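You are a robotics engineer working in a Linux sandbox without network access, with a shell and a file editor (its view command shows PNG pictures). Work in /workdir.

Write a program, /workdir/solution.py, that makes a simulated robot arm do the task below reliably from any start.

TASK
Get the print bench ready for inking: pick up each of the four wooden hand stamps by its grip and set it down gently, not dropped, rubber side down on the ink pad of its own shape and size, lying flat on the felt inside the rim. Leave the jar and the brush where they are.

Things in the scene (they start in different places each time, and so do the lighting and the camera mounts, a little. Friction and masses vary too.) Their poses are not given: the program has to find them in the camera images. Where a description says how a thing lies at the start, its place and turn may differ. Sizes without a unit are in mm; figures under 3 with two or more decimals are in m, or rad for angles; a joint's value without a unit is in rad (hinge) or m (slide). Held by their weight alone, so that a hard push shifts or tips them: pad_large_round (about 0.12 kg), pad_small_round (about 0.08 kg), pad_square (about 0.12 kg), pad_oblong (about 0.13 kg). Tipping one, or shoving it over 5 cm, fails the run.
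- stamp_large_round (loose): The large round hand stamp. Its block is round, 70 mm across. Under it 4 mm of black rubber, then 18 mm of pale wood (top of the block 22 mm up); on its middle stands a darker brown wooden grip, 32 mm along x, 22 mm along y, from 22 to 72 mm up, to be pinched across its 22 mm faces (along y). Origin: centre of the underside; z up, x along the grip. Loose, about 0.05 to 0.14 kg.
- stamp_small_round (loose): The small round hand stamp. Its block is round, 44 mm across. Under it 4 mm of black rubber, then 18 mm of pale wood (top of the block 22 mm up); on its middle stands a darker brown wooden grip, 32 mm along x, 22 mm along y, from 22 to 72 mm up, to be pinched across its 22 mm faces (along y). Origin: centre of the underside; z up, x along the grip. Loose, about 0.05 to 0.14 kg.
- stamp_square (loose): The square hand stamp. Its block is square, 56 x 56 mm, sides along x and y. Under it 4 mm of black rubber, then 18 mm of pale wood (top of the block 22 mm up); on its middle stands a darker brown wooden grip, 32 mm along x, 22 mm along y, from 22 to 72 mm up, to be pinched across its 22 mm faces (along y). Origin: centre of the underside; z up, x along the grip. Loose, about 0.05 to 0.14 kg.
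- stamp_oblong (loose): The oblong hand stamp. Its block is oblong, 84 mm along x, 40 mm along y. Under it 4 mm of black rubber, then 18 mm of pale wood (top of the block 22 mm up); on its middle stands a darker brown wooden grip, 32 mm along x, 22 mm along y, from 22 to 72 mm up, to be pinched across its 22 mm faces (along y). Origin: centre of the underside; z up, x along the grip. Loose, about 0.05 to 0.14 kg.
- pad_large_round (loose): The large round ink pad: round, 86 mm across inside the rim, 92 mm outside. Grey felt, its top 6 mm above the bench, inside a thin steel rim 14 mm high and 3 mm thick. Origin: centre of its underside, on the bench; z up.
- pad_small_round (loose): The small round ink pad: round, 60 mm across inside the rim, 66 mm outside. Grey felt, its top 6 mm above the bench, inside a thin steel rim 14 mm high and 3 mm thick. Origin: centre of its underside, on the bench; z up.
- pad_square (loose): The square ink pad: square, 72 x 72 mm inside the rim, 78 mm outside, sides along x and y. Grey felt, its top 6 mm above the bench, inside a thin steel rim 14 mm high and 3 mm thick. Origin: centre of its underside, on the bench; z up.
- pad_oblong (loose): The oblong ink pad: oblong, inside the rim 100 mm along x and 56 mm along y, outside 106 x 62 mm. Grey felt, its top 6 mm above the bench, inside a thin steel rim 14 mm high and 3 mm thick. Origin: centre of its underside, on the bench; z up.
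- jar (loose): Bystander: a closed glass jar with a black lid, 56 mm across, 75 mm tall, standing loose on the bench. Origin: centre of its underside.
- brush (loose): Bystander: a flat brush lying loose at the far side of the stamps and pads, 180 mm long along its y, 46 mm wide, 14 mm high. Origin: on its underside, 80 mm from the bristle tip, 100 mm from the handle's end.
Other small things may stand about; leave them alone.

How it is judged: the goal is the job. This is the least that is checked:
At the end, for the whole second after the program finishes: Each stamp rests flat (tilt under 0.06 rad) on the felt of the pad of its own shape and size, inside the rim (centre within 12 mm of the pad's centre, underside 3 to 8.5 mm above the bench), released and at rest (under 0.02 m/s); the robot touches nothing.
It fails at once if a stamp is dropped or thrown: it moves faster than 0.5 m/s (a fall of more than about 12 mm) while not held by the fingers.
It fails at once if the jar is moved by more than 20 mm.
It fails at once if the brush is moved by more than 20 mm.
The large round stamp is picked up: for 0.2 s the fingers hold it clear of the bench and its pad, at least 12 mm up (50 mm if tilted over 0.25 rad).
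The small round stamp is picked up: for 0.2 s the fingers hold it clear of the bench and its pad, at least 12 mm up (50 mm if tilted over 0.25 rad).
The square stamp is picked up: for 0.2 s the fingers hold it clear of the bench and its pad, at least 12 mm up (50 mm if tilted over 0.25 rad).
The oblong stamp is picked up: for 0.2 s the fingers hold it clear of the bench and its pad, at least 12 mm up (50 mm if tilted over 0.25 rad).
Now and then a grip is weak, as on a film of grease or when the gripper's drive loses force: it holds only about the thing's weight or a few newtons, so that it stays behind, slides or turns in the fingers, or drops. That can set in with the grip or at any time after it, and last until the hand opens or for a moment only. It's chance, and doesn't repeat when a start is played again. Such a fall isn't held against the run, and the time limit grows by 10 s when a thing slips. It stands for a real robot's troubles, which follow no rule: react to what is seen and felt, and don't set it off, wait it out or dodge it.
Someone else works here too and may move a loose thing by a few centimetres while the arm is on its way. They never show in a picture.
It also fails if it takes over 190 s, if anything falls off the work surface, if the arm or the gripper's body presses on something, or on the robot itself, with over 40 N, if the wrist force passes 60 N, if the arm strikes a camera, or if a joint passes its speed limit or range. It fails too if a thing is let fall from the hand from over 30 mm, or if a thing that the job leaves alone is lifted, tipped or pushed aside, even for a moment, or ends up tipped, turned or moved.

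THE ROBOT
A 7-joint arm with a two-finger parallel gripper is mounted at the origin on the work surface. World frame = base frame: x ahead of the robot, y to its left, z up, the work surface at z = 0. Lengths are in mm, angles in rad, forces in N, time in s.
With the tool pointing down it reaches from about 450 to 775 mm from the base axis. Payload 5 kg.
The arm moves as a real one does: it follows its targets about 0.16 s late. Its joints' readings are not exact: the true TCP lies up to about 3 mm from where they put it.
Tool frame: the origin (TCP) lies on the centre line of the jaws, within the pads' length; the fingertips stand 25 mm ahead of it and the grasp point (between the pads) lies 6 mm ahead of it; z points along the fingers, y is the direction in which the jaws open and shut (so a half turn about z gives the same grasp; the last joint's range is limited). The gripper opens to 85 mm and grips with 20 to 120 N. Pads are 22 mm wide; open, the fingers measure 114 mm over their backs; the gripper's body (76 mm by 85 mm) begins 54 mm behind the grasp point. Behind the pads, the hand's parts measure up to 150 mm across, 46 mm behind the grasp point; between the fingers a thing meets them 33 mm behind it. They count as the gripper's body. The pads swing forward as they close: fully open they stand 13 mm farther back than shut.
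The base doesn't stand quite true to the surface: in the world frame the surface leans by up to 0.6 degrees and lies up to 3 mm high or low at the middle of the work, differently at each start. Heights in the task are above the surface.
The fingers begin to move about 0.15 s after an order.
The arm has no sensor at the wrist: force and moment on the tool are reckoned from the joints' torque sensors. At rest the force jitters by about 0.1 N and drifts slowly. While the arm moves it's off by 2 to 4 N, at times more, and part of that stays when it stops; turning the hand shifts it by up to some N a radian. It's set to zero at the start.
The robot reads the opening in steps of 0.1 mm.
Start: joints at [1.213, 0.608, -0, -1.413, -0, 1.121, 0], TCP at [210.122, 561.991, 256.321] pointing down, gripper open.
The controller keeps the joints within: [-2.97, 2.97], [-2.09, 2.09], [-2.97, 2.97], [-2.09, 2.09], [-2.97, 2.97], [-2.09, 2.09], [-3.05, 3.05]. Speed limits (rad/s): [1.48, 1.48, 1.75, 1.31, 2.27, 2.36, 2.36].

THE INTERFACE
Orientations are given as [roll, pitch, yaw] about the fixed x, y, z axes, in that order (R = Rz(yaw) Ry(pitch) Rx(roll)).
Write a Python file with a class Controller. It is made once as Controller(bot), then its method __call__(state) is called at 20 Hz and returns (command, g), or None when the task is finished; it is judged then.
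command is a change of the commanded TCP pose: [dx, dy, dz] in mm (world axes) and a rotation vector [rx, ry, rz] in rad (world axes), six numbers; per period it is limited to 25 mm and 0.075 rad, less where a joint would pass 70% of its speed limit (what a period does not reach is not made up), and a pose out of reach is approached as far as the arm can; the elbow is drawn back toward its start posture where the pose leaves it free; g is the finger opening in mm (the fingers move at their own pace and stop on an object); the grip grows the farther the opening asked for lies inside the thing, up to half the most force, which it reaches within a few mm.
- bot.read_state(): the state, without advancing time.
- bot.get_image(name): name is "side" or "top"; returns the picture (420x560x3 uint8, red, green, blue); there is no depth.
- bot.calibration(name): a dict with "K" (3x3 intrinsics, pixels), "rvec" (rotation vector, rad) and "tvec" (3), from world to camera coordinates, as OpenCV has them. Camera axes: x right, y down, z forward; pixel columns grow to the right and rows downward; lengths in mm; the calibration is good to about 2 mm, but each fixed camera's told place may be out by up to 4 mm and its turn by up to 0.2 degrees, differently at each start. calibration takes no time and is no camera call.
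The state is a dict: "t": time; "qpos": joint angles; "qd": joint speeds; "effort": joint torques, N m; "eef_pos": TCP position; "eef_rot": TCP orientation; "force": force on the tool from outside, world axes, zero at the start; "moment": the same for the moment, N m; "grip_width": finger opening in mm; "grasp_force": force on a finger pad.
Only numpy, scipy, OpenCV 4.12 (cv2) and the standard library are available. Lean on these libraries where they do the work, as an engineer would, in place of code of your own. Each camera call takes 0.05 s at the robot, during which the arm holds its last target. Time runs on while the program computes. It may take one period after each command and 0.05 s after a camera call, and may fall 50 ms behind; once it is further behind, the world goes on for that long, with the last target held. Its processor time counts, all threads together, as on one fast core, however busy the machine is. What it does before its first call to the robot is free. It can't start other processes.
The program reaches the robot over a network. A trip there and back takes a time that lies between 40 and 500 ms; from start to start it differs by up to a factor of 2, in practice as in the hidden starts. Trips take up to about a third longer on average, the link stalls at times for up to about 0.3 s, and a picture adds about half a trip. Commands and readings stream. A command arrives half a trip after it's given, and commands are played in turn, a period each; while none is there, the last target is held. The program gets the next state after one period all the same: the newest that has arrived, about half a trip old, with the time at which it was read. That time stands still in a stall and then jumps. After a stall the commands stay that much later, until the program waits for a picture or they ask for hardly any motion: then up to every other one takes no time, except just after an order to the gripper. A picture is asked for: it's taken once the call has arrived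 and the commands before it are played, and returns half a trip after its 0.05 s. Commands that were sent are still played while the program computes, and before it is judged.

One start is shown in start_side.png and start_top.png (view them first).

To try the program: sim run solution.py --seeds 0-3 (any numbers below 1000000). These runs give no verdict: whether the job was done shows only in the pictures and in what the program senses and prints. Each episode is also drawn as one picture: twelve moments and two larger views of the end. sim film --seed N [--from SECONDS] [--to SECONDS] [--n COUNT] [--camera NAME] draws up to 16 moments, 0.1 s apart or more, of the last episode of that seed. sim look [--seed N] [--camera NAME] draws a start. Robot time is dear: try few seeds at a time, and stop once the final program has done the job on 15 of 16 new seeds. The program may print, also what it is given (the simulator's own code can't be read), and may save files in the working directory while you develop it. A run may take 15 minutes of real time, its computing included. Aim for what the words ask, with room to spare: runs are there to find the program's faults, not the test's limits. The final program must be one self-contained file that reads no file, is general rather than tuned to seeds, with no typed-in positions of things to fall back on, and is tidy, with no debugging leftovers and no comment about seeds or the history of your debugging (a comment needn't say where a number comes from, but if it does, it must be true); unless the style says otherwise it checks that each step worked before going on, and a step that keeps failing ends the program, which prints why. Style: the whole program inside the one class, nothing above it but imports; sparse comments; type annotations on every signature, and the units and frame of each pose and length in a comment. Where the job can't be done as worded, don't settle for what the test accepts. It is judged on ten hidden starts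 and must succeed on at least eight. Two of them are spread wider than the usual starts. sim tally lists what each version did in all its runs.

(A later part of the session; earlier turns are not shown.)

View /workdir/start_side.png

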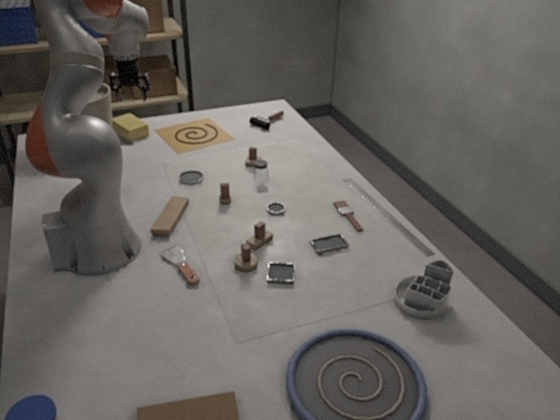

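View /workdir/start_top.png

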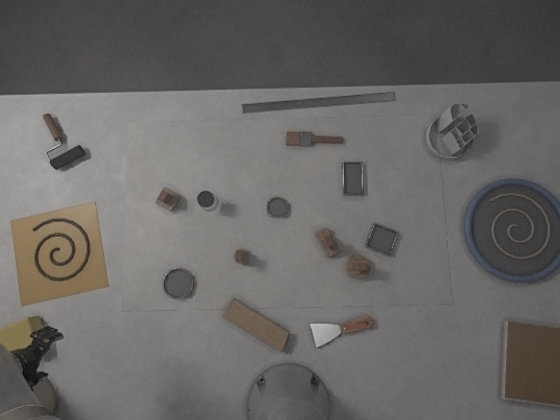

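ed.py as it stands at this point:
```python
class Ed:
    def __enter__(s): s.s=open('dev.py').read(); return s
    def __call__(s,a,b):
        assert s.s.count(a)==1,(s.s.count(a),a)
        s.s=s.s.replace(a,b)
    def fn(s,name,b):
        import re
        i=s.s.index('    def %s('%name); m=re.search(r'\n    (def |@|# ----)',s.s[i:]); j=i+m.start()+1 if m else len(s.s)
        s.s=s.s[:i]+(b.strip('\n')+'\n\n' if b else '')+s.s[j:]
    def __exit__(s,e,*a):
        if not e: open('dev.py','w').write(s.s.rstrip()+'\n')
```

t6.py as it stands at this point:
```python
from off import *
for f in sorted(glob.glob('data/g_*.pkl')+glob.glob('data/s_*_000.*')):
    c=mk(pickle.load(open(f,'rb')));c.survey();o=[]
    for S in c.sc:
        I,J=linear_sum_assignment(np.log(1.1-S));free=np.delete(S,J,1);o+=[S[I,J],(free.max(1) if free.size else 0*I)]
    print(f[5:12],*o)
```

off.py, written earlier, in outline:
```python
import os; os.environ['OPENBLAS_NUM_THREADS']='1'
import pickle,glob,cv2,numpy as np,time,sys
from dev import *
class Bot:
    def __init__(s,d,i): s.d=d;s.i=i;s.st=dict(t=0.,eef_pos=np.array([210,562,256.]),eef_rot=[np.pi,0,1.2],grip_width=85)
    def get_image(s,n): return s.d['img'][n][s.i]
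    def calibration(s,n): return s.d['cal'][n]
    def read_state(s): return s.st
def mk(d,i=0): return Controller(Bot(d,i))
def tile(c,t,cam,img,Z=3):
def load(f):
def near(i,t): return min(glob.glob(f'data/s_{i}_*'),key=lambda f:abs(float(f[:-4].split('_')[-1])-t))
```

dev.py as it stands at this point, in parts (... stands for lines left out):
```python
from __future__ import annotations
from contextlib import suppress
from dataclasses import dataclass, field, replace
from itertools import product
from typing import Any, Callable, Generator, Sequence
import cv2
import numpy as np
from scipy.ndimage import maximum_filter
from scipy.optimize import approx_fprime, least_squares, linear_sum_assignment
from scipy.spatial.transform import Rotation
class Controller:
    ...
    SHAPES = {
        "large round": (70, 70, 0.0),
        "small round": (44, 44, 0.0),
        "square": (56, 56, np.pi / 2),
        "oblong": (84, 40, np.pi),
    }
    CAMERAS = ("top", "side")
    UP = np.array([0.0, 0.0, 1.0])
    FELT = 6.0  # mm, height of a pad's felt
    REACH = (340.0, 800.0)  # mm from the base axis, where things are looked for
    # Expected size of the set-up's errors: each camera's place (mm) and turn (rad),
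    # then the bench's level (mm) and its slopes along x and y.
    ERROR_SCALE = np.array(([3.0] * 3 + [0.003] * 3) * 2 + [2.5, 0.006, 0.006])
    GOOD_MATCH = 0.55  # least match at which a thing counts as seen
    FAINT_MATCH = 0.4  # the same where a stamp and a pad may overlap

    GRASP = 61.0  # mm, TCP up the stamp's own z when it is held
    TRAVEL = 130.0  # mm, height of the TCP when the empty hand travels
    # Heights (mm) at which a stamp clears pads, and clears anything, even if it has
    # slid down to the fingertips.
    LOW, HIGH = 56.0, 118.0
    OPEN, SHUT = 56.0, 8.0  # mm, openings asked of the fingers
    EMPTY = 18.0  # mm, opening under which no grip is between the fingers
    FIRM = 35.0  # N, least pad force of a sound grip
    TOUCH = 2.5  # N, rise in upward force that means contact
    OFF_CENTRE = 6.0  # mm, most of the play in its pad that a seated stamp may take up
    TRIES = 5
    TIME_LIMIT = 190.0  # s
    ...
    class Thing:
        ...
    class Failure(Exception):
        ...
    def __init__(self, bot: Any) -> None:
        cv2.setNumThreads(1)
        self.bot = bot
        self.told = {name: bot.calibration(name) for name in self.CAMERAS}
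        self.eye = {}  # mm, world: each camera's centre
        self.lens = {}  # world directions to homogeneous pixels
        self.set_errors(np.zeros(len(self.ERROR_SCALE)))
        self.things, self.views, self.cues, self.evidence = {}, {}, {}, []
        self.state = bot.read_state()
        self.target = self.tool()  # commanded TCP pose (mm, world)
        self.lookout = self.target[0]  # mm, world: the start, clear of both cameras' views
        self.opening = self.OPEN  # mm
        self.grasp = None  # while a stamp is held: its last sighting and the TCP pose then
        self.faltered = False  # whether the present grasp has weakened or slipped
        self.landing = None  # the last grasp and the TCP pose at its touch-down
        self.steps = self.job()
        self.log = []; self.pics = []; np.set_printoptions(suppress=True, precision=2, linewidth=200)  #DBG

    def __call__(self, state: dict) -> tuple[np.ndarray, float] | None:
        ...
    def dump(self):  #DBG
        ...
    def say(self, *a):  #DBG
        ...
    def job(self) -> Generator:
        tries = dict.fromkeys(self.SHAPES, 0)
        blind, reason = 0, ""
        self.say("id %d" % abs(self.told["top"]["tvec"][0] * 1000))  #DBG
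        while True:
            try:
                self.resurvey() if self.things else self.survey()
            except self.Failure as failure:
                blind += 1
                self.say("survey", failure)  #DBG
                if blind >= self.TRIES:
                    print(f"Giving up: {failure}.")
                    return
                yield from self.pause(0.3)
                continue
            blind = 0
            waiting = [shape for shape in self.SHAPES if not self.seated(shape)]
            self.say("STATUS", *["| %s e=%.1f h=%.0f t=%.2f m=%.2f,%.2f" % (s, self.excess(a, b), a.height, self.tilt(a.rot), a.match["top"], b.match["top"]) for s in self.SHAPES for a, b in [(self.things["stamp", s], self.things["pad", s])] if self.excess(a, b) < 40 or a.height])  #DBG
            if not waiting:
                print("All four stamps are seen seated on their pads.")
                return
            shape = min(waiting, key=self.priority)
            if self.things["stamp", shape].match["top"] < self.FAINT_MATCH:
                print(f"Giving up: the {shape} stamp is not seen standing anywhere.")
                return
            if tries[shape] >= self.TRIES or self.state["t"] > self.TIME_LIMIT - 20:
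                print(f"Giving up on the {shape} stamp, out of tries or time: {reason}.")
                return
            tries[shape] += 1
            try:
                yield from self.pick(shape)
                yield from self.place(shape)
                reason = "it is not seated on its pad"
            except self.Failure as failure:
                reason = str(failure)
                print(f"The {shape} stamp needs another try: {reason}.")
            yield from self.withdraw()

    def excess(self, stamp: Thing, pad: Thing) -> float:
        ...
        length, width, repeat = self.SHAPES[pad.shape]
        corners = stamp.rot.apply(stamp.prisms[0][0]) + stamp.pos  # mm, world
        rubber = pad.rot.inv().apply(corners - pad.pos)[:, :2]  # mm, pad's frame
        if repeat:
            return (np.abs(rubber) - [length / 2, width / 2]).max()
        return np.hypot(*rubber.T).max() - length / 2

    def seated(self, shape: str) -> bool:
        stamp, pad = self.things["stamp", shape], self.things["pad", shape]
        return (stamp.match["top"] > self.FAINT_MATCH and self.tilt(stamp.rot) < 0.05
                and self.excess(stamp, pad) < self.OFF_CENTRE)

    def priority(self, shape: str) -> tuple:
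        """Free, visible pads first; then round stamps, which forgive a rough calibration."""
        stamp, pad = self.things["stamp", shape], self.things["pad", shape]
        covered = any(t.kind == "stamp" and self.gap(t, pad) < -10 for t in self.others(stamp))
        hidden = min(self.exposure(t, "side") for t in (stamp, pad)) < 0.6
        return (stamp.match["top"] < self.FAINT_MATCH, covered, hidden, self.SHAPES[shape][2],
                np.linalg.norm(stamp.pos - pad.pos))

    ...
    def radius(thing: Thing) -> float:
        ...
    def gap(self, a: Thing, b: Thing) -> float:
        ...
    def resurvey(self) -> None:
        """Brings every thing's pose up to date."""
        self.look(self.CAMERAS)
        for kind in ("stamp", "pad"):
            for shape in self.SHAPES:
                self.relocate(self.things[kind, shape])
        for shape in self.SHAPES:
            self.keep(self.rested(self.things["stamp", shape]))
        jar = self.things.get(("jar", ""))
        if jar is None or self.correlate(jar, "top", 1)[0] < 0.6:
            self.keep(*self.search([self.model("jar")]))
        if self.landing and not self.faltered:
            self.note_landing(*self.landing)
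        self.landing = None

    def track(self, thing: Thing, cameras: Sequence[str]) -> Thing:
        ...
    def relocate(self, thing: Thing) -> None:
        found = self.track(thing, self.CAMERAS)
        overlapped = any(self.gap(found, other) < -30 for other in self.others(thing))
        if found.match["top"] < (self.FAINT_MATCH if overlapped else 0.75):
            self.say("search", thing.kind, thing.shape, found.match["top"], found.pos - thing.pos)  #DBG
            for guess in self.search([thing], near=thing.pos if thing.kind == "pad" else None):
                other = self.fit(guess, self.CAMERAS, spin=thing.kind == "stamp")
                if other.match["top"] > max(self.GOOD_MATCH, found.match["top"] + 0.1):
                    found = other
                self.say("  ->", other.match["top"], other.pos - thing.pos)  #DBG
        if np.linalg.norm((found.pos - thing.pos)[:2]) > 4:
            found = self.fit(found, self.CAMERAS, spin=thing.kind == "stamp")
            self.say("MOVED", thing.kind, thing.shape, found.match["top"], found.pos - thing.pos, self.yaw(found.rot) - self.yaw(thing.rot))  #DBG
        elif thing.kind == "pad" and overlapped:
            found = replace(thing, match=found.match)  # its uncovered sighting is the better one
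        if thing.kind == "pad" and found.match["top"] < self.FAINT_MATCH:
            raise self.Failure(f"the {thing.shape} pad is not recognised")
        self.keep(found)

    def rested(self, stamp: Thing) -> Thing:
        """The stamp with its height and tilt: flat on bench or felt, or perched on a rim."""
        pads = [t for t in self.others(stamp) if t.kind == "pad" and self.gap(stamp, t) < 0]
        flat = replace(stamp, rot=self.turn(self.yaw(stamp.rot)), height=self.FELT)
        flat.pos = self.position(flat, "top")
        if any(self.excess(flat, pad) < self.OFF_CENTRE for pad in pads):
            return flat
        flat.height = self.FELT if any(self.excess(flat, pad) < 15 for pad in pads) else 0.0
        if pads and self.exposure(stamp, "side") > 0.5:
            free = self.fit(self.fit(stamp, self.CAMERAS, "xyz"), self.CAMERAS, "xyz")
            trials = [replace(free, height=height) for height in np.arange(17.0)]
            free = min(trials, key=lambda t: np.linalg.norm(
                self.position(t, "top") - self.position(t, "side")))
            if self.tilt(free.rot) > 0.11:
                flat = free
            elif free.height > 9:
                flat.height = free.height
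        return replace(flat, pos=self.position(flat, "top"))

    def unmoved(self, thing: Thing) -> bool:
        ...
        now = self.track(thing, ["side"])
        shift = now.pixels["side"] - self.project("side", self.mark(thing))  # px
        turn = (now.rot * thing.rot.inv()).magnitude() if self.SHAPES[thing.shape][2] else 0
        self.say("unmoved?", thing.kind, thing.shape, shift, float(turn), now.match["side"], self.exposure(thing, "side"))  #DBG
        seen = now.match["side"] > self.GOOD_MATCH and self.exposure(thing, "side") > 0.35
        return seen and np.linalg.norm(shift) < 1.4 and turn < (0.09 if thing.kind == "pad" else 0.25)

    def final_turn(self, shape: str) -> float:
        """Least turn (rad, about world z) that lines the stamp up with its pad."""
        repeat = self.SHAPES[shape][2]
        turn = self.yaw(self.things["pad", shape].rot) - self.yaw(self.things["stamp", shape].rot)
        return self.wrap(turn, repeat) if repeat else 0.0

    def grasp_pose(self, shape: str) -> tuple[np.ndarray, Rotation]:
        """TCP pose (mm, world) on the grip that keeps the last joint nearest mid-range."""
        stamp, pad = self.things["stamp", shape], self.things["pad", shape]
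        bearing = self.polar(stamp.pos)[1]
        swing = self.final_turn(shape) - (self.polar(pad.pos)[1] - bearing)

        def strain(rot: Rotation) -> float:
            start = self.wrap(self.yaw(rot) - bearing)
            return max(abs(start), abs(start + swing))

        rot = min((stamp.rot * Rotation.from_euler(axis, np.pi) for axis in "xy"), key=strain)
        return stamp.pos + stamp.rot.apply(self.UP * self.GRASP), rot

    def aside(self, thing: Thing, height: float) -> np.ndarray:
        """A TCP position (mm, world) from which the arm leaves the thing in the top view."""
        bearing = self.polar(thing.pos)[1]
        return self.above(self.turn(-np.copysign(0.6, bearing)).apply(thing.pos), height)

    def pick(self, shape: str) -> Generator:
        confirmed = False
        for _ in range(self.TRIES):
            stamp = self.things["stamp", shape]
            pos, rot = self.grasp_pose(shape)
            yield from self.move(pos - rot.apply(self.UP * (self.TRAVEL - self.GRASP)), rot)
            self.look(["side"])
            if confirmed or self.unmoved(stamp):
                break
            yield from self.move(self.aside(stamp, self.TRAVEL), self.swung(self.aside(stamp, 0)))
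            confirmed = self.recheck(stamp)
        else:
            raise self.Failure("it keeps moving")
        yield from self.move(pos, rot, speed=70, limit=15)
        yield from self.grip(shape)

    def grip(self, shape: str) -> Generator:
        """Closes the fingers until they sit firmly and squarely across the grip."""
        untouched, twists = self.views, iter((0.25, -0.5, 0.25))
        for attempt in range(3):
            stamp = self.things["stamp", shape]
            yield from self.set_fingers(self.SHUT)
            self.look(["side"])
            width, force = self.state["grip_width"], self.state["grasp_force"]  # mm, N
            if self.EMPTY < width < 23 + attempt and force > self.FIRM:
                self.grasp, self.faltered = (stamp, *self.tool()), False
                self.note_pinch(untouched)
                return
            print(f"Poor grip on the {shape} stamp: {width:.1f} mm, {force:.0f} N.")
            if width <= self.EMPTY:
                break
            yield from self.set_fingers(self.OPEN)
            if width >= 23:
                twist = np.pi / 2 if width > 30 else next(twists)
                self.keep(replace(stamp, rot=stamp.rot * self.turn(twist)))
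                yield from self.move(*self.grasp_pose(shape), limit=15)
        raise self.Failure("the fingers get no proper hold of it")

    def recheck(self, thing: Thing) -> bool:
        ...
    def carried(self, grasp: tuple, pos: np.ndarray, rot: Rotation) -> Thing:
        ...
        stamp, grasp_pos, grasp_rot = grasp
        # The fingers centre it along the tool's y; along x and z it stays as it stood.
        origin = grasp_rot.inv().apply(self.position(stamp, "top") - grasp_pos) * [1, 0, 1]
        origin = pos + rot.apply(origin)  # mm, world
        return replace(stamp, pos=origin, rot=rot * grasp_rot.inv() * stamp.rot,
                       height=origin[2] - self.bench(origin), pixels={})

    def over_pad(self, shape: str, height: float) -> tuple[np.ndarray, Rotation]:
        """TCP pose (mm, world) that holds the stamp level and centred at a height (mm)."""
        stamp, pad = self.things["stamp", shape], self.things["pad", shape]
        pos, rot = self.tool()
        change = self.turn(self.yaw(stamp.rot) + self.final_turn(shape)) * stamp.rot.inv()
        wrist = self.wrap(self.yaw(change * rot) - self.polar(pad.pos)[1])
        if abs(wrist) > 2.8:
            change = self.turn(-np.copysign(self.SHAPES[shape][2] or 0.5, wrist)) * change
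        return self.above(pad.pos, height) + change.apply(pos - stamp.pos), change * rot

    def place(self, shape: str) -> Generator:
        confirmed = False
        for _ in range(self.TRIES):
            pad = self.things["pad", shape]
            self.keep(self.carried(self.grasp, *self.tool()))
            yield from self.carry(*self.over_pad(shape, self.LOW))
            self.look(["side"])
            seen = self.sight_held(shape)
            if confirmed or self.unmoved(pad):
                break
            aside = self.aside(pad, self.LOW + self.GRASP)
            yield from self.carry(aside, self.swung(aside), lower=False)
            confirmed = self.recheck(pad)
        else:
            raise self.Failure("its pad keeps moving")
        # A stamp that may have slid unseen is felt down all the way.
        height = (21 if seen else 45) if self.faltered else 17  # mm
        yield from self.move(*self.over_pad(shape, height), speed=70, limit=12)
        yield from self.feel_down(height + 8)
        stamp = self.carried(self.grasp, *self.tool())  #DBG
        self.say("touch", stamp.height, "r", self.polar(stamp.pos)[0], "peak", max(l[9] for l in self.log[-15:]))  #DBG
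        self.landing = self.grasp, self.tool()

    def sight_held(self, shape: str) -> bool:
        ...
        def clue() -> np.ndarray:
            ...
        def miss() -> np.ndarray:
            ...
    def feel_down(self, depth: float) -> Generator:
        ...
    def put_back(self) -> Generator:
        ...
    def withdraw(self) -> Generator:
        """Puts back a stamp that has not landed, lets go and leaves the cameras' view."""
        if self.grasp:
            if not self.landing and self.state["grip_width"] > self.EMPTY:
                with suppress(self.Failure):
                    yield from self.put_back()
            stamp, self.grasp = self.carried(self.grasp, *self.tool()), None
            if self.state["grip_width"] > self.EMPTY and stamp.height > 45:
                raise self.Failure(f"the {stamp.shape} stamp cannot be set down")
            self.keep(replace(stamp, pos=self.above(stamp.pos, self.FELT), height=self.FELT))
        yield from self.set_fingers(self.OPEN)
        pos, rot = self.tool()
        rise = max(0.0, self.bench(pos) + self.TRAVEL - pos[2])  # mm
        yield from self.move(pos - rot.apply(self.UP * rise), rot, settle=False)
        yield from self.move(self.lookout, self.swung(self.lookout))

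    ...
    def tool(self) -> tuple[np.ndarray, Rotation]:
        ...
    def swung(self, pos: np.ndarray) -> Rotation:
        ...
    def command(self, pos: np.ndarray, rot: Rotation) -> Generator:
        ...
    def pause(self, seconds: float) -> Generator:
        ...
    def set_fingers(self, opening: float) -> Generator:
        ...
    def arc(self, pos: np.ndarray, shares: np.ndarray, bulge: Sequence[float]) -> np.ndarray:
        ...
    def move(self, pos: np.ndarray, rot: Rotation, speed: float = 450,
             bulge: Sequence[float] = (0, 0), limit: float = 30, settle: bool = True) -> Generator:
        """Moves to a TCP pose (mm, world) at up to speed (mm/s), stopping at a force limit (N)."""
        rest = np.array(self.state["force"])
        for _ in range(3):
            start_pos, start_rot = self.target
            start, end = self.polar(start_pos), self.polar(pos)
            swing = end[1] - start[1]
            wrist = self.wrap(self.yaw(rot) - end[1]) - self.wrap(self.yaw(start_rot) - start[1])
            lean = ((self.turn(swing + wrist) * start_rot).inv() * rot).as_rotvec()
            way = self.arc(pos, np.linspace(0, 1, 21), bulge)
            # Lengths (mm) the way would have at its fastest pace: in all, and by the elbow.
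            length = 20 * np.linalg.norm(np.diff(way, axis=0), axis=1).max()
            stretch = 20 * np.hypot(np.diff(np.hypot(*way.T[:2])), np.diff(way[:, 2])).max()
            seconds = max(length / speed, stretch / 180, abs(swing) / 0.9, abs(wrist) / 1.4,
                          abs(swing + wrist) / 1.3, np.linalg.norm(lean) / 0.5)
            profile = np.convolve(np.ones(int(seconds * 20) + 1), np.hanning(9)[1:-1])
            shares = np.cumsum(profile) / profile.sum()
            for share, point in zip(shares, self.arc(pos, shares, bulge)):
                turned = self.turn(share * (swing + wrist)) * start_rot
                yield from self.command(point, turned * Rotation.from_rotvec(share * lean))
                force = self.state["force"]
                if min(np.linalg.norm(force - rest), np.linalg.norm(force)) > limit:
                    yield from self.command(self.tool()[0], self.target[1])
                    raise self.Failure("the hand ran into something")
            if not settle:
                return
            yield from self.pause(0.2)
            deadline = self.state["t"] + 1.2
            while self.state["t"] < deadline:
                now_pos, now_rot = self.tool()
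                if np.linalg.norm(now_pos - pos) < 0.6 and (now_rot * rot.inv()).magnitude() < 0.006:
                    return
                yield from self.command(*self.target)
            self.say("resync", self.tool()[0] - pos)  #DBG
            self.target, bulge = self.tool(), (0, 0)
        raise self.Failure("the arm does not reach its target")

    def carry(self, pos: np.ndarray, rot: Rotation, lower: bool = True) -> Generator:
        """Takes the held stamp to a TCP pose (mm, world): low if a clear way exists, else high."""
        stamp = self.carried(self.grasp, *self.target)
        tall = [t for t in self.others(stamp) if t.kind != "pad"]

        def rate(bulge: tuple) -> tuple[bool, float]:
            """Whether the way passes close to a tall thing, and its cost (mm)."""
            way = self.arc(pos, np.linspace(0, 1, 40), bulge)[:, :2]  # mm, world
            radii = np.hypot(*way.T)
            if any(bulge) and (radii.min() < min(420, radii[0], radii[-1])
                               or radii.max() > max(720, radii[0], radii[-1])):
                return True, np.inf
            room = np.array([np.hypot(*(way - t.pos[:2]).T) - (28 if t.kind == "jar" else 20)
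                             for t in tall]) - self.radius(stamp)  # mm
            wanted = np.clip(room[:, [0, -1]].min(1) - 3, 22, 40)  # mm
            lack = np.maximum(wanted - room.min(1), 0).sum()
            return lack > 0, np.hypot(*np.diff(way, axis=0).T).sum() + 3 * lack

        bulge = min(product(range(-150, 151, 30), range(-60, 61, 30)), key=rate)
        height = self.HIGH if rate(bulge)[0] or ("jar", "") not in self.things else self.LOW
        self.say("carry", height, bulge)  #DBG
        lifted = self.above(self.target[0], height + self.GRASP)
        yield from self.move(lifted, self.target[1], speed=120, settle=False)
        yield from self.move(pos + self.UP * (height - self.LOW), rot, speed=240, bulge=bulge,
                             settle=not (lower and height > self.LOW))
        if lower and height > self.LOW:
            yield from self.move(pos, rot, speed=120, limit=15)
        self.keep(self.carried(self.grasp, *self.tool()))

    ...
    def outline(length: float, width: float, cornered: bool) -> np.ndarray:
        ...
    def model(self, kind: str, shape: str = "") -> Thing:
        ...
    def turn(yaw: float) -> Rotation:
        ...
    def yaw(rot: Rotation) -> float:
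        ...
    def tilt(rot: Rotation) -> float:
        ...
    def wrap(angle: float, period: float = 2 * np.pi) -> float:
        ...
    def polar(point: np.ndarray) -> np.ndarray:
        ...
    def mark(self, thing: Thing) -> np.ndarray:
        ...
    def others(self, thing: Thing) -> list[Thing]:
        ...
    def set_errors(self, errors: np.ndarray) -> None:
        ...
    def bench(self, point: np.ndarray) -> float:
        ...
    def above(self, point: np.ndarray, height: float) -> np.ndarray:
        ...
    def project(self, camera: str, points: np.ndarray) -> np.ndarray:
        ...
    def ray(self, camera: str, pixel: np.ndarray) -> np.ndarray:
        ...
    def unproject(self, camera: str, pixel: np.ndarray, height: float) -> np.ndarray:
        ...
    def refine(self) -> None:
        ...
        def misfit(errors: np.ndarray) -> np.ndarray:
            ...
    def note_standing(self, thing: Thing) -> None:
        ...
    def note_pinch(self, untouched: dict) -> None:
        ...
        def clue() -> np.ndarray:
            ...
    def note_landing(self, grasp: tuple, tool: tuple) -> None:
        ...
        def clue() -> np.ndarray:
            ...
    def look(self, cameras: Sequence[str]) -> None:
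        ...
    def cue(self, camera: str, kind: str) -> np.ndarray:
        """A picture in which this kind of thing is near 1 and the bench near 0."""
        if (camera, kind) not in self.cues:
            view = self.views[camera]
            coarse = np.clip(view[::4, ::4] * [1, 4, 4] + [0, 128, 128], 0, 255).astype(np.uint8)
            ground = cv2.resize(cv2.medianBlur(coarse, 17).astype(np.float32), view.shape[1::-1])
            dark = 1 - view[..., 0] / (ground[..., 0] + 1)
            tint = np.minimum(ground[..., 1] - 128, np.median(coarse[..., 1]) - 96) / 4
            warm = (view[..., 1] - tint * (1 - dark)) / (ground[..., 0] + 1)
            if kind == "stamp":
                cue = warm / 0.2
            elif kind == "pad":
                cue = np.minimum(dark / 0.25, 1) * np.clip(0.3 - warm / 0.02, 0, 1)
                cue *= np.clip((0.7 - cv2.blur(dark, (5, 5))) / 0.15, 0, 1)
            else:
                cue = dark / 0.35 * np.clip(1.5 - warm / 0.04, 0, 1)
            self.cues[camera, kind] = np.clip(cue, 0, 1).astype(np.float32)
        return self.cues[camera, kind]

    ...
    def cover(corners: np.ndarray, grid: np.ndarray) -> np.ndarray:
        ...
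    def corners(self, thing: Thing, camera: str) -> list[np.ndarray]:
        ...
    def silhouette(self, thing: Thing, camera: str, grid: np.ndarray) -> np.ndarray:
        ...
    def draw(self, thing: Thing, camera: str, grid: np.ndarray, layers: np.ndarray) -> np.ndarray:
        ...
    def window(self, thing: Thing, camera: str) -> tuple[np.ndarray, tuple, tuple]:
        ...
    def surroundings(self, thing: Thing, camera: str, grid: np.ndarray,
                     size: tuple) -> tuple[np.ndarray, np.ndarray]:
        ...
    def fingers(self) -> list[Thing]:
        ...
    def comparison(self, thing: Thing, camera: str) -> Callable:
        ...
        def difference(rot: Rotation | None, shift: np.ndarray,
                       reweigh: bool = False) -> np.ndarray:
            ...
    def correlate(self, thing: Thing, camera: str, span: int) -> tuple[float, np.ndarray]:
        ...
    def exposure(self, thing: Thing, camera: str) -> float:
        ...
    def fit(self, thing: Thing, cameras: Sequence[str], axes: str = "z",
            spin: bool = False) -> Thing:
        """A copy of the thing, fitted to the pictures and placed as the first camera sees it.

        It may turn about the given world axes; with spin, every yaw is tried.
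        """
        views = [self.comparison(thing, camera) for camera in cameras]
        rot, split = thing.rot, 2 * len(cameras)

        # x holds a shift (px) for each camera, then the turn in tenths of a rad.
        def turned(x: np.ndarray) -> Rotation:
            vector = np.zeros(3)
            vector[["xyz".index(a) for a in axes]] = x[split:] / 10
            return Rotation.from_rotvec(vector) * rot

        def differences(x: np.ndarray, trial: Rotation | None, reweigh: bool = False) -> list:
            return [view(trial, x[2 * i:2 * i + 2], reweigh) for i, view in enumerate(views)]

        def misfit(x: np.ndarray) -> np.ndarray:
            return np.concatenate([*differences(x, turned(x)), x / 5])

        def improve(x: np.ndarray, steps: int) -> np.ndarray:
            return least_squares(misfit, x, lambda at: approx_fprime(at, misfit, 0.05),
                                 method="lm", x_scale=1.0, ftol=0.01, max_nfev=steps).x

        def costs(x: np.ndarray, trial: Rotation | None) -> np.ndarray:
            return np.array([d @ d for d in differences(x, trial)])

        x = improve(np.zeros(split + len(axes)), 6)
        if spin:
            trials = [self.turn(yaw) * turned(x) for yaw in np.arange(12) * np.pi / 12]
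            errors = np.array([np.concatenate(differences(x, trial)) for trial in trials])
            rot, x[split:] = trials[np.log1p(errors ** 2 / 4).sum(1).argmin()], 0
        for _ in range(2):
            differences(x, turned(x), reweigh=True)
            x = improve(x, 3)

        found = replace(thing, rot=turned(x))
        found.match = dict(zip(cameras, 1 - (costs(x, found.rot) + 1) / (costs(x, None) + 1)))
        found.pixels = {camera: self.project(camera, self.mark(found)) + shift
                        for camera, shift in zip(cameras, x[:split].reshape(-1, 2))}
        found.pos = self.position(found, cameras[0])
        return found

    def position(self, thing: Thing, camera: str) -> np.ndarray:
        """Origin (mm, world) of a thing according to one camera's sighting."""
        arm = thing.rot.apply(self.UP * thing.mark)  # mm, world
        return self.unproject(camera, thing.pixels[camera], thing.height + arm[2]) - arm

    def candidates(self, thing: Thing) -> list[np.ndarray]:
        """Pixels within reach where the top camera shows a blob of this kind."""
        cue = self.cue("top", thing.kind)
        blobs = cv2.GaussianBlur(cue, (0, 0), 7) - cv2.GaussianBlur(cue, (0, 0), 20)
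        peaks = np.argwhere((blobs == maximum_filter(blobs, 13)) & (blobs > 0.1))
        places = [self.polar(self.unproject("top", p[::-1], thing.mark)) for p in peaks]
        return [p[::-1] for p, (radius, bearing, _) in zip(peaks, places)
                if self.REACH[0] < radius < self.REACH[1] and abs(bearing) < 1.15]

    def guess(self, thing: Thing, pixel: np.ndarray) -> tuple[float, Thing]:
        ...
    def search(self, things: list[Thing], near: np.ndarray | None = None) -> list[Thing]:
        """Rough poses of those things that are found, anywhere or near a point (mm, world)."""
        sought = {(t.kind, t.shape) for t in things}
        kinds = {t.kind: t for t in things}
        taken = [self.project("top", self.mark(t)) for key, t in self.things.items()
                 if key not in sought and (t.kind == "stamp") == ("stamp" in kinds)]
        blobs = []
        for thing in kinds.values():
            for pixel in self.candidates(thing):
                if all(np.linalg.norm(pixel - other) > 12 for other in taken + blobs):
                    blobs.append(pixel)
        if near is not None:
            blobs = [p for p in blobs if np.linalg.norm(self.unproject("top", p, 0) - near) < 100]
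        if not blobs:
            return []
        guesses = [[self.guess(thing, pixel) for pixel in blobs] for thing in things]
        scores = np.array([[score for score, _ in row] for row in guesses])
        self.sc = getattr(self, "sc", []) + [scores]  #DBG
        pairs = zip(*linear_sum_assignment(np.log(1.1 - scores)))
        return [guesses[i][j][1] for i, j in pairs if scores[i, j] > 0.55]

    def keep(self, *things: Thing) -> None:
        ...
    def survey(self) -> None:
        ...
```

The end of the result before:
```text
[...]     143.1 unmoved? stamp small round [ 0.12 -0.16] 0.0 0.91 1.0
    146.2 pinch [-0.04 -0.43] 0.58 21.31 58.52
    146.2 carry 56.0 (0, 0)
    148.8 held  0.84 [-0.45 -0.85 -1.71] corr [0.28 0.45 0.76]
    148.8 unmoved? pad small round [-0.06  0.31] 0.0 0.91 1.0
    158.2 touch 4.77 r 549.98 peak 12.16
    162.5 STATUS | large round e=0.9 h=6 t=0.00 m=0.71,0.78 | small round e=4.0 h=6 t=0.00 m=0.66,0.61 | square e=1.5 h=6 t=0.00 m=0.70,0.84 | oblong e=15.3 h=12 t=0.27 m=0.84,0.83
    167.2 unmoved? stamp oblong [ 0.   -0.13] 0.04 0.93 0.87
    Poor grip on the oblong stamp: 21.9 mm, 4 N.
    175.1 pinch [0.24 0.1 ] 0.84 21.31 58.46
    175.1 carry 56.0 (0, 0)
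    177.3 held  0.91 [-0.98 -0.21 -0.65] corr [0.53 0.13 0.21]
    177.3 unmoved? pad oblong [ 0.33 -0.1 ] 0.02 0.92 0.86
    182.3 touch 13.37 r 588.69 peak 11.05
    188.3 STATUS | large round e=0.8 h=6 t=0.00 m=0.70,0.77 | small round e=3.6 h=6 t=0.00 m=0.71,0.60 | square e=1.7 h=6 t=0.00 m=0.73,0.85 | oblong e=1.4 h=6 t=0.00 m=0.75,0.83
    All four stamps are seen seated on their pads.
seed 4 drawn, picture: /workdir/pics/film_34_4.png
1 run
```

```bash
cd /workdir; python3 - <<'E'
from ed import Ed
with Ed() as r:
    r("self.TIME_LIMIT - 20","self.TIME_LIMIT - 28")
    r("self.turn(yaw) * turned(x) for","turned(x) * self.turn(yaw) for")
    r('''            free = self.fit(self.fit(stamp, self.CAMERAS, "xyz"), self.CAMERAS, "xyz")
''','''            free = self.fit(stamp, self.CAMERAS, "xyz")
            free = self.fit(free, self.CAMERAS, "xyz", spin=True)
''')
    r("untouched, twists = self.views, iter((0.25, -0.5, 0.25))\n        for attempt in range(3):","untouched, sense, last = self.views, 1, np.inf\n        for attempt in range(4):")
    r("width < 23 + attempt and","width < 23 + attempt / 2 and")
    r('''                twist = np.pi / 2 if width > 30 else next(twists)
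                self.keep(replace(stamp, rot=stamp.rot * self.turn(twist)))
''','''                # The width tells by how much the grip is turned, but not which way.
                twist = np.pi / 2 if 30.8 < width < 33 else (width - 21) / 19
                sense, last = -sense if width > last else sense, width
                self.keep(replace(stamp, rot=stamp.rot * self.turn(sense * twist)))
''')
    r('''                self.grasp, self.faltered = (stamp, *self.tool()), False
                self.note_pinch(untouched)
''','''                self.grasp = (stamp, *self.tool())
                self.faltered = stamp.height > self.FELT or self.tilt(stamp.rot) > 0.05
                if not self.faltered:
                    self.note_pinch(untouched)
''')
    r("whether the present grasp has weakened or slipped","whether the stamp may sit in the hand otherwise than planned")
    r.s=r.s.replace("self.faltered","self.unsure")
    r("cue = dark / 0.35 * np.clip","cue = np.clip(dark / 0.5, 0, 1) ** 2 * np.clip")
    r.fn('candidates','''
    def candidates(self, thing: Thing) -> list[tuple[float, np.ndarray]]:
        """Strength and pixel of each blob of this kind within reach, in the top picture."""
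        cue = self.cue("top", thing.kind)
        blobs = cv2.GaussianBlur(cue, (0, 0), 7) - cv2.GaussianBlur(cue, (0, 0), 20)
        peaks = np.argwhere((blobs == maximum_filter(blobs, 13)) & (blobs > 0.1))
        places = [self.polar(self.unproject("top", p[::-1], thing.mark)) for p in peaks]
        return [(blobs[tuple(p)], p[::-1]) for p, (radius, bearing, _) in zip(peaks, places)
                if self.REACH[0] < radius < self.REACH[1] and abs(bearing) < 1.15]
''')
    r('''        for thing in kinds.values():
            for pixel in self.candidates(thing):
                if all(np.linalg.norm(pixel - other) > 12 for other in taken + blobs):
                    blobs.append(pixel)
''','''        peaks = [peak for thing in kinds.values() for peak in self.candidates(thing)]
        for _, pixel in sorted(peaks, key=lambda peak: -peak[0]):
            if all(np.linalg.norm(pixel - other) > 12 for other in taken + blobs):
                blobs.append(pixel)
''')
    r('''    def seated(self''','''    def standing(self, stamp: Thing) -> bool:
        """Whether the stamp was recognised, grip upwards, when last looked for."""
        return stamp.match["top"] > (self.FAINT_MATCH if self.overlapped(stamp) else 0.68)

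    def overlapped(self, thing: Thing) -> bool:
        return any(self.gap(thing, other) < -30 for other in self.others(thing))

    def seated(self''')
    r('(stamp.match["top"] > self.FAINT_MATCH and','(self.standing(stamp) and')
    r('self.things["stamp", shape].match["top"] < self.FAINT_MATCH','not self.standing(self.things["stamp", shape])')
    r('(stamp.match["top"] < self.FAINT_MATCH, covered','(not self.standing(stamp), covered')
    r("overlapped = any(self.gap(found, other) < -30 for other in self.others(thing))","overlapped = self.overlapped(found)")
E
python3 t6.py | cut -c1-62 | paste - -; rm data/s_*; sim run dev.py --seeds 20-25 > o1.txt; cat > f.sh <<'E'
awk '/STATUS/{s=$0;next} /All four|Giving/{print s} {print}' $1 | grep -v -e printed -e drawn -e pinch -e ' carry ' -e 'held  ' -e 'unmoved' | cut -c1-200
E
sh f.sh o1.txt
```

```text
g_10927 [0.95 0.94 0.95 0.9  0.87] [0.41 0.59 0.46 0.58 0.26] 	g_11310 [0.95 0.96 0.92 0.9  0.88] [0.41 0.49 0.45 0.6  0.3 ] 
g_15270 [0.95 0.95 0.93 0.87 0.87] [0.38 0.46 0.43 0.58 0.29] 	g_16202 [0.95 0.95 0.93 0.93 0.84] [0.3  0.41 0.35 0.42 0.19] 
g_1873. [0.93 0.92 0.89 0.89 0.87] [0.37 0.48 0.43 0.52 0.24] 	g_208.p [0.96 0.97 0.96 0.93 0.86] [0.37 0.45 0.41 0.52 0.28] 
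g_22133 [0.94 0.96 0.92 0.93 0.87] [0.43 0.5  0.47 0.59 0.31] 	g_22962 [0.95 0.95 0.9  0.89 0.87] [0.39 0.5  0.44 0.57 0.12] 
g_23743 [0.97 0.97 0.96 0.96 0.87] [0.33 0.43 0.33 0.41 0.32] 	g_2736. [0.86 0.94 0.92 0.95 0.79] [0.41 0.6  0.45 0.57 0.16] 
g_3006. [0.97 0.85 0.94 0.92 0.86] [0.38 0.51 0.41 0.54 0.27] 	g_3052. [0.94 0.94 0.9  0.9  0.86] [0.41 0.6  0.44 0.57 0.24] 
g_32043 [0.93 0.94 0.94 0.94 0.87] [0.38 0.58 0.43 0.55 0.21] 	g_34015 [0.93 0.93 0.9  0.91 0.85] [0.33 0.42 0.4  0.47 0.11] 
g_6199. [0.97 0.97 0.91 0.94 0.88] [0.33 0.42 0.38 0.5  0.55] 	g_6788. [0.95 0.97 0.95 0.93 0.85] [0.51 0.63 0.53 0.64 0.25] 
g_9143. [0.97 0.94 0.95 0.92 0.89] [0.43 0.57 0.47 0.56 0.22] 	s_3006_ [0.97 0.85 0.94 0.92 0.86] [0.38 0.51 0.41 0.54 0.27] 
seed 20: ran (105.82 s, 4.16 s of it while the program computed)
  peaks (forces smoothed over 0.04 s; joint_speed as a share of its limit): {'wrist_N': 20.27, 'joint_speed': 0.54}; upsets: ['stamp_large_round was moved 26 mm at 2.3 s']
    0.0 id 22445
    19.2 touch 6.46 r 462.36 peak 22.22
    24.8 MOVED stamp large round 0.92 [-21.31  15.14  -0.2 ] -0.11
    44.6 touch 6.63 r 675.38 peak 15.61
    70.9 touch 5.88 r 617.15 peak 15.98
    Poor grip on the oblong stamp: 22.0 mm, 4 N.
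    97.8 touch 5.8 r 486.18 peak 19.67
    103.8 STATUS | large round e=1.6 h=6 t=0.00 m=0.76,0.69 | small round e=1.7 h=6 t=0.00 m=0.66,0.64 | square e=1.2 h=6 t=0.00 m=0.80,0.74 | oblong e=2.1 h=6 t=0.00 m=0.72,0.73
    All four stamps are seen seated on their pads.
seed 21: ran (91.5 s, 4.12 s of it while the program computed)
  peaks (forces smoothed over 0.04 s; joint_speed as a share of its limit): {'wrist_N': 20.82, 'joint_speed': 0.49}
    0.0 id 8488
    15.8 touch 5.75 r 493.39 peak 18.53
    35.9 touch 5.22 r 711.32 peak 16.15
    Poor grip on the square stamp: 21.9 mm, 13 N.
    62.0 touch 5.31 r 547.71 peak 20.76
    85.1 touch 5.65 r 705.89 peak 14.19
    89.4 STATUS | large round e=1.7 h=6 t=0.00 m=0.71,0.70 | small round e=2.5 h=6 t=0.00 m=0.70,0.65 | square e=2.2 h=6 t=0.00 m=0.74,0.77 | oblong e=2.4 h=6 t=0.00 m=0.70,0.75
    All four stamps are seen seated on their pads.
seed 22: ran (90.19 s, 4.06 s of it while the program computed)
  peaks (forces smoothed over 0.04 s; joint_speed as a share of its limit): {'wrist_N': 18.21, 'joint_speed': 0.56}
    0.0 id 11551
    15.1 touch 6.24 r 510.83 peak 19.23
    36.2 touch 5.86 r 686.21 peak 13.93
    58.3 touch 6.15 r 519.64 peak 19.05
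    Poor grip on the oblong stamp: 22.0 mm, 2 N.
    82.2 touch 6.57 r 643.23 peak 12.98
    88.2 STATUS | large round e=2.3 h=6 t=0.00 m=0.77,0.68 | small round e=1.0 h=6 t=0.00 m=0.76,0.66 | square e=1.0 h=6 t=0.00 m=0.81,0.77 | oblong e=0.8 h=6 t=0.00 m=0.86,0.62
    All four stamps are seen seated on their pads.
seed 23: ran (97.85 s, 4.72 s of it while the program computed)
  peaks (forces smoothed over 0.04 s; joint_speed as a share of its limit): {'wrist_N': 19.66, 'joint_speed': 0.55}; upsets: ['stamp_large_round was moved 27 mm at 3.1 s']
    0.0 id 17926
    6.4 MOVED stamp large round 0.93 [21.47 16.44 -0.04] -0.04
    23.4 touch 6.49 r 487.68 peak 19.74
    48.2 touch 8.29 r 689.21 peak 13.51
    70.0 touch 6.22 r 549.3 peak 15.54
    91.4 touch 5.59 r 451.73 peak 15.56
    95.8 STATUS | large round e=1.3 h=6 t=0.00 m=0.78,0.72 | small round e=1.4 h=6 t=0.00 m=0.68,0.69 | square e=0.8 h=6 t=0.00 m=0.80,0.72 | oblong e=0.8 h=6 t=0.00 m=0.75,0.71
    All four stamps are seen seated on their pads.
seed 24: ran (58.2 s, 2.94 s of it while the program computed)
  peaks (forces smoothed over 0.04 s; joint_speed as a share of its limit): {'wrist_N': 4.44, 'joint_speed': 0.48}; upsets: ['stamp_large_round was moved 35 mm at 2.4 s']
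    0.0 id 3851
    5.5 MOVED stamp large round 0.93 [-31.24 -14.44  -0.21] -0.03
    8.2 resync [4.19 1.34 0.46]
    9.9 resync [4.14 1.49 0.51]
    11.7 resync [4.06 1.46 0.45]
    The large round stamp needs another try: the arm does not reach its target.
    18.4 resync [4.04 1.49 0.46]
    20.1 resync [4.06 1.46 0.45]
    21.9 resync [4.06 1.46 0.45]
    The large round stamp needs another try: the arm does not reach its target.
    28.6 resync [4.06 1.5  0.47]
    30.4 resync [4.07 1.46 0.45]
    32.1 resync [4.07 1.47 0.45]
    The large round stamp needs another try: the arm does not reach its target.
    38.9 resync [4.08 1.5  0.47]
    40.7 resync [4.09 1.47 0.46]
    42.5 resync [4.09 1.47 0.45]
    The large round stamp needs another try: the arm does not reach its target.
    49.5 resync [4.12 1.52 0.47]
    51.4 resync [4.13 1.48 0.46]
    53.2 resync [4.13 1.49 0.46]
    The large round stamp needs another try: the arm does not reach its target.
    56.5 STATUS
    Giving up on the large round stamp, out of tries or time: the arm does not reach its target.
seed 25: ran (93.81 s, 3.76 s of it while the program computed)
  peaks (forces smoothed over 0.04 s; joint_speed as a share of its limit): {'wrist_N': 17.78, 'joint_speed': 0.55}
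    0.0 id 5383
    Poor grip on the large round stamp: 24.3 mm, 55 N.
    18.9 touch 6.54 r 635.83 peak 17.92
    41.5 touch 5.92 r 648.36 peak 19.49
    61.6 touch 6.45 r 618.04 peak 18.2
    85.9 touch 6.48 r 462.14 peak 17.65
    91.9 STATUS | large round e=1.2 h=6 t=0.00 m=0.66,0.70 | small round e=1.2 h=6 t=0.00 m=0.58,0.61 | square e=1.7 h=6 t=0.00 m=0.65,0.63 | oblong e=1.6 h=6 t=0.00 m=0.63,0.57
    All four stamps are seen seated on their pads.
6 run
```

```bash
cd /workdir; python3 - <<'E'
from off import *
np.set_printoptions(suppress=True,precision=3,linewidth=200)
L=pickle.load(open('data/r_3851.pkl','rb'))[1];x=L[np.abs(L[:,0]-9.8).argmin()];print(x,np.hypot(*x[1:3]))
# fit planar model
A=[];
q=L[:,16:];r=np.hypot(L[:,1],L[:,2]);a=q[:,1];b=q[:,1]-q[:,3]
print(np.linalg.lstsq(np.c_[np.sin(a),np.sin(b)],r)[0],np.linalg.lstsq(np.c_[np.cos(a),np.cos(b),a*0+1],L[:,3])[0])
E
```

```text
[  9.792 383.442 137.779 128.684 379.298 136.292 128.177   0.232  -0.83   -0.316   0.006  -0.012   0.039  56.016   0.     56.      0.318   0.461   0.032  -2.094  -0.025   0.59   -1.251] 407.44389323584824
[413.599 403.477] [360.202 390.55  132.402]
```

```bash
cd /workdir; python3 - <<'E'
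from ed import Ed
with Ed() as r:
    r("    GRASP = 61.0","""    HAND = 281.0  # mm from the TCP back to the wrist's centre
    WRIST_RANGE = (414.0, 780.0)  # mm from the base axis, as the elbow allows
    GRASP = 61.0""")
    r.fn('final_turn','''
    def final_turns(self, shape: str) -> list[float]:
        """Turns (rad, about world z) that line the stamp up with its pad."""
        repeat = self.SHAPES[shape][2]
        turn = self.yaw(self.things["pad", shape].rot) - self.yaw(self.things["stamp", shape].rot)
        steps = np.arange(0, 2 * np.pi - 0.01, repeat or np.pi / 6)
        return list(self.wrap(steps + (turn if repeat else 0.0)))

    def placing(self, shape: str, pos: np.ndarray, rot: Rotation,
                height: float) -> tuple[float, np.ndarray, Rotation]:
        """Cost and TCP pose (mm, world) for the stamp level over its pad at a height (mm),
        given the TCP pose (mm, world) that holds it where it is now."""
        stamp, pad = self.things["stamp", shape], self.things["pad", shape]
        start, options = self.twist(pos, rot), []
        for turn in self.final_turns(shape):
            change = self.turn(self.yaw(stamp.rot) + turn) * stamp.rot.inv()
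            pose = self.above(pad.pos, height) + change.apply(pos - stamp.pos), change * rot
            cost = self.strain(*pose) + abs(turn) + 0.3 * abs(self.twist(*pose) - start)
            options.append((cost, *pose))
        return min(options, key=lambda option: option[0])
''')
    r.fn('grasp_pose','''
    def grasp_pose(self, shape: str) -> tuple[np.ndarray, Rotation]:
        """TCP pose (mm, world) on the grip; it leans about the jaws' axis if reach demands."""
        stamp = self.things["stamp", shape]
        pos = stamp.pos + stamp.rot.apply(self.UP * self.GRASP)

        def cost(rot: Rotation) -> float:
            return self.strain(pos, rot) + self.placing(shape, pos, rot, 0)[0]

        for lean in np.arange(0, 0.66, 0.05):
            rot = min((stamp.rot * Rotation.from_euler("xyz", [np.pi, side * lean, flip])
                       for side in (-1, 1) for flip in (0, np.pi)), key=cost)
            if np.isfinite(cost(rot)):
                return pos, rot
        raise self.Failure("it or its pad is out of reach")
''')
    r.fn('aside','''
    def aside(self) -> tuple[np.ndarray, Rotation]:
        """A TCP pose (mm, world) that shows the top camera what is now under the hand."""
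        pos, rot = self.target
        swing = self.turn(-np.copysign(0.6, pos[1]))
        return swing.apply(pos), swing * rot
''')
    r("self.move(self.aside(stamp, self.TRAVEL), self.swung(self.aside(stamp, 0)))","self.move(*self.aside())")
    r('''            aside = self.aside(pad, self.LOW + self.GRASP)
            yield from self.carry(aside, self.swung(aside), lower=False)
''','''            yield from self.carry(*self.aside(), lower=False)
''')
    r("pos - rot.apply(self.UP * (self.TRAVEL - self.GRASP))","pos + stamp.rot.apply(self.UP) * (self.TRAVEL - self.GRASP)")
    r('''pos - rot.apply(self.UP * rise), rot, settle=False)
        yield from self.move(self.lookout, self.swung(self.lookout))
''','''pos + self.UP * rise, rot, settle=False)
        yaw = self.polar(self.lookout)[1] + self.twist(pos, rot)
        yield from self.move(self.lookout, Rotation.from_euler("xz", [np.pi, yaw]))
''')
    r.fn('over_pad','''
    def over_pad(self, shape: str, height: float) -> tuple[np.ndarray, Rotation]:
        """TCP pose (mm, world) that holds the stamp over its pad at a height (mm)."""
        cost, pos, rot = self.placing(shape, *self.tool(), height, slack=8)
        if not np.isfinite(cost):
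            raise self.Failure("its pad is out of reach")
        return pos, rot
''')
    r("height: float) -> tuple[float, np.ndarray, Rotation]:","height: float, slack: float = 0) -> tuple[float, np.ndarray, Rotation]:")
    r("self.strain(*pose) +","self.strain(*pose, slack) +")
    r.fn('swung','''
    def twist(self, pos: np.ndarray, rot: Rotation) -> float:
        """Roughly the last joint's turn from mid-range at a TCP pose (mm, world)."""
        return self.wrap(self.yaw(rot) - self.polar(pos)[1])

    def wrist(self, pos: np.ndarray, rot: Rotation) -> np.ndarray:
        """The wrist's centre (mm, world, with z = 0) at a TCP pose (mm, world)."""
        return (pos - rot.apply(self.UP) * self.HAND) * [1, 1, 0]

    def strain(self, pos: np.ndarray, rot: Rotation, spare: bool) -> float:
        """How awkward a TCP pose (mm, world) is: infinite if out of reach, or, with spare,
        if it leaves no room for corrections."""
        radius, twist = np.linalg.norm(self.wrist(pos, rot)), abs(self.twist(pos, rot))
        near, far = self.WRIST_RANGE
        near = max(near, self.polar(pos)[0] - 70)  # leaning inwards straightens the wrist
        fits = near + 6 * spare < radius < far - 6 * spare
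        return twist / 2 if fits and twist + self.tilt(rot) < 2.85 - 0.15 * spare else np.inf
''')
    r("slack: float = 0","spare: bool"); r("slack=8","spare=False"); r("*pose, slack","*pose, spare")
    r("self.strain(pos, rot) + self.placing(shape, pos, rot, 0)[0]","self.strain(pos, rot, True) + self.placing(shape, pos, rot, 0, True)[0]")
    r("(414.0, 780.0)","(412.0, 785.0)")
    r("wrist = self.wrap(self.yaw(rot) - end[1]) - self.wrap(self.yaw(start_rot) - start[1])","twist = self.twist(pos, rot) - self.twist(start_pos, start_rot)")
    r.s=r.s.replace("swing + wrist","swing + twist")
    r("abs(wrist) / 1.4","abs(twist) * (0.7 + 2 * self.tilt(rot))")
    r('''                yield from self.command(point, turned * Rotation.from_rotvec(share * lean))
''','''                turned = turned * Rotation.from_rotvec(share * lean)
                wrist = self.wrist(point, turned)
                scale = np.clip(np.linalg.norm(wrist), *self.WRIST_RANGE) / np.linalg.norm(wrist)
                yield from self.command(point + wrist * (scale - 1), turned)
''')
    r('''        height = self.HIGH if rate(bulge)[0] or ("jar", "") not in self.things else self.LOW
''','''        risky = rate(bulge)[0] or self.tilt(rot) > 0.12 or ("jar", "") not in self.things
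        height = self.HIGH if risky else self.LOW
''')
    r('''speed=240, bulge=bulge,
                             settle=not (lower and height > self.LOW))''','speed=240, bulge=bulge)')
E
sed 's/(412.0, 785.0)/(450.0, 785.0)/' dev.py > inj.py; sim run dev.py --seeds 24 > o1.txt; sh f.sh o1.txt; sim run inj.py --seeds 24 > o2.txt; cut -c1-180 o2.txt
```

```text
seed 24: ran (13.78 s, 3.22 s of it while the program computed)
  peaks (forces smoothed over 0.04 s; joint_speed as a share of its limit): {'wrist_N': 0.08, 'joint_speed': 0.0}
    0.0 id 3851
    The large round stamp needs another try: it or its pad is out of reach.
    The large round stamp needs another try: it or its pad is out of reach.
    The large round stamp needs another try: it or its pad is out of reach.
    The large round stamp needs another try: it or its pad is out of reach.
    The large round stamp needs another try: it or its pad is out of reach.
    12.0 STATUS
    Giving up on the large round stamp, out of tries or time: it or its pad is out of reach.
1 run
seed 24: ran (13.72 s, 3.04 s of it while the program computed)
  peaks (forces smoothed over 0.04 s; joint_speed as a share of its limit): {'wrist_N': 0.09, 'joint_speed': 0.0}
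  printed:
    0.0 id 3851
    0.4 STATUS
    The large round stamp needs another try: it or its pad is out of reach.
    3.7 STATUS
    The large round stamp needs another try: it or its pad is out of reach.
    5.8 STATUS
    The large round stamp needs another try: it or its pad is out of reach.
    7.9 STATUS
    The large round stamp needs another try: it or its pad is out of reach.
    9.9 STATUS
    The large round stamp needs another try: it or its pad is out of reach.
    12.0 STATUS
    Giving up on the large round stamp, out of tries or time: it or its pad is out of reach.
seed 24 drawn, picture: /workdir/pics/film_42_24.png
1 run
```

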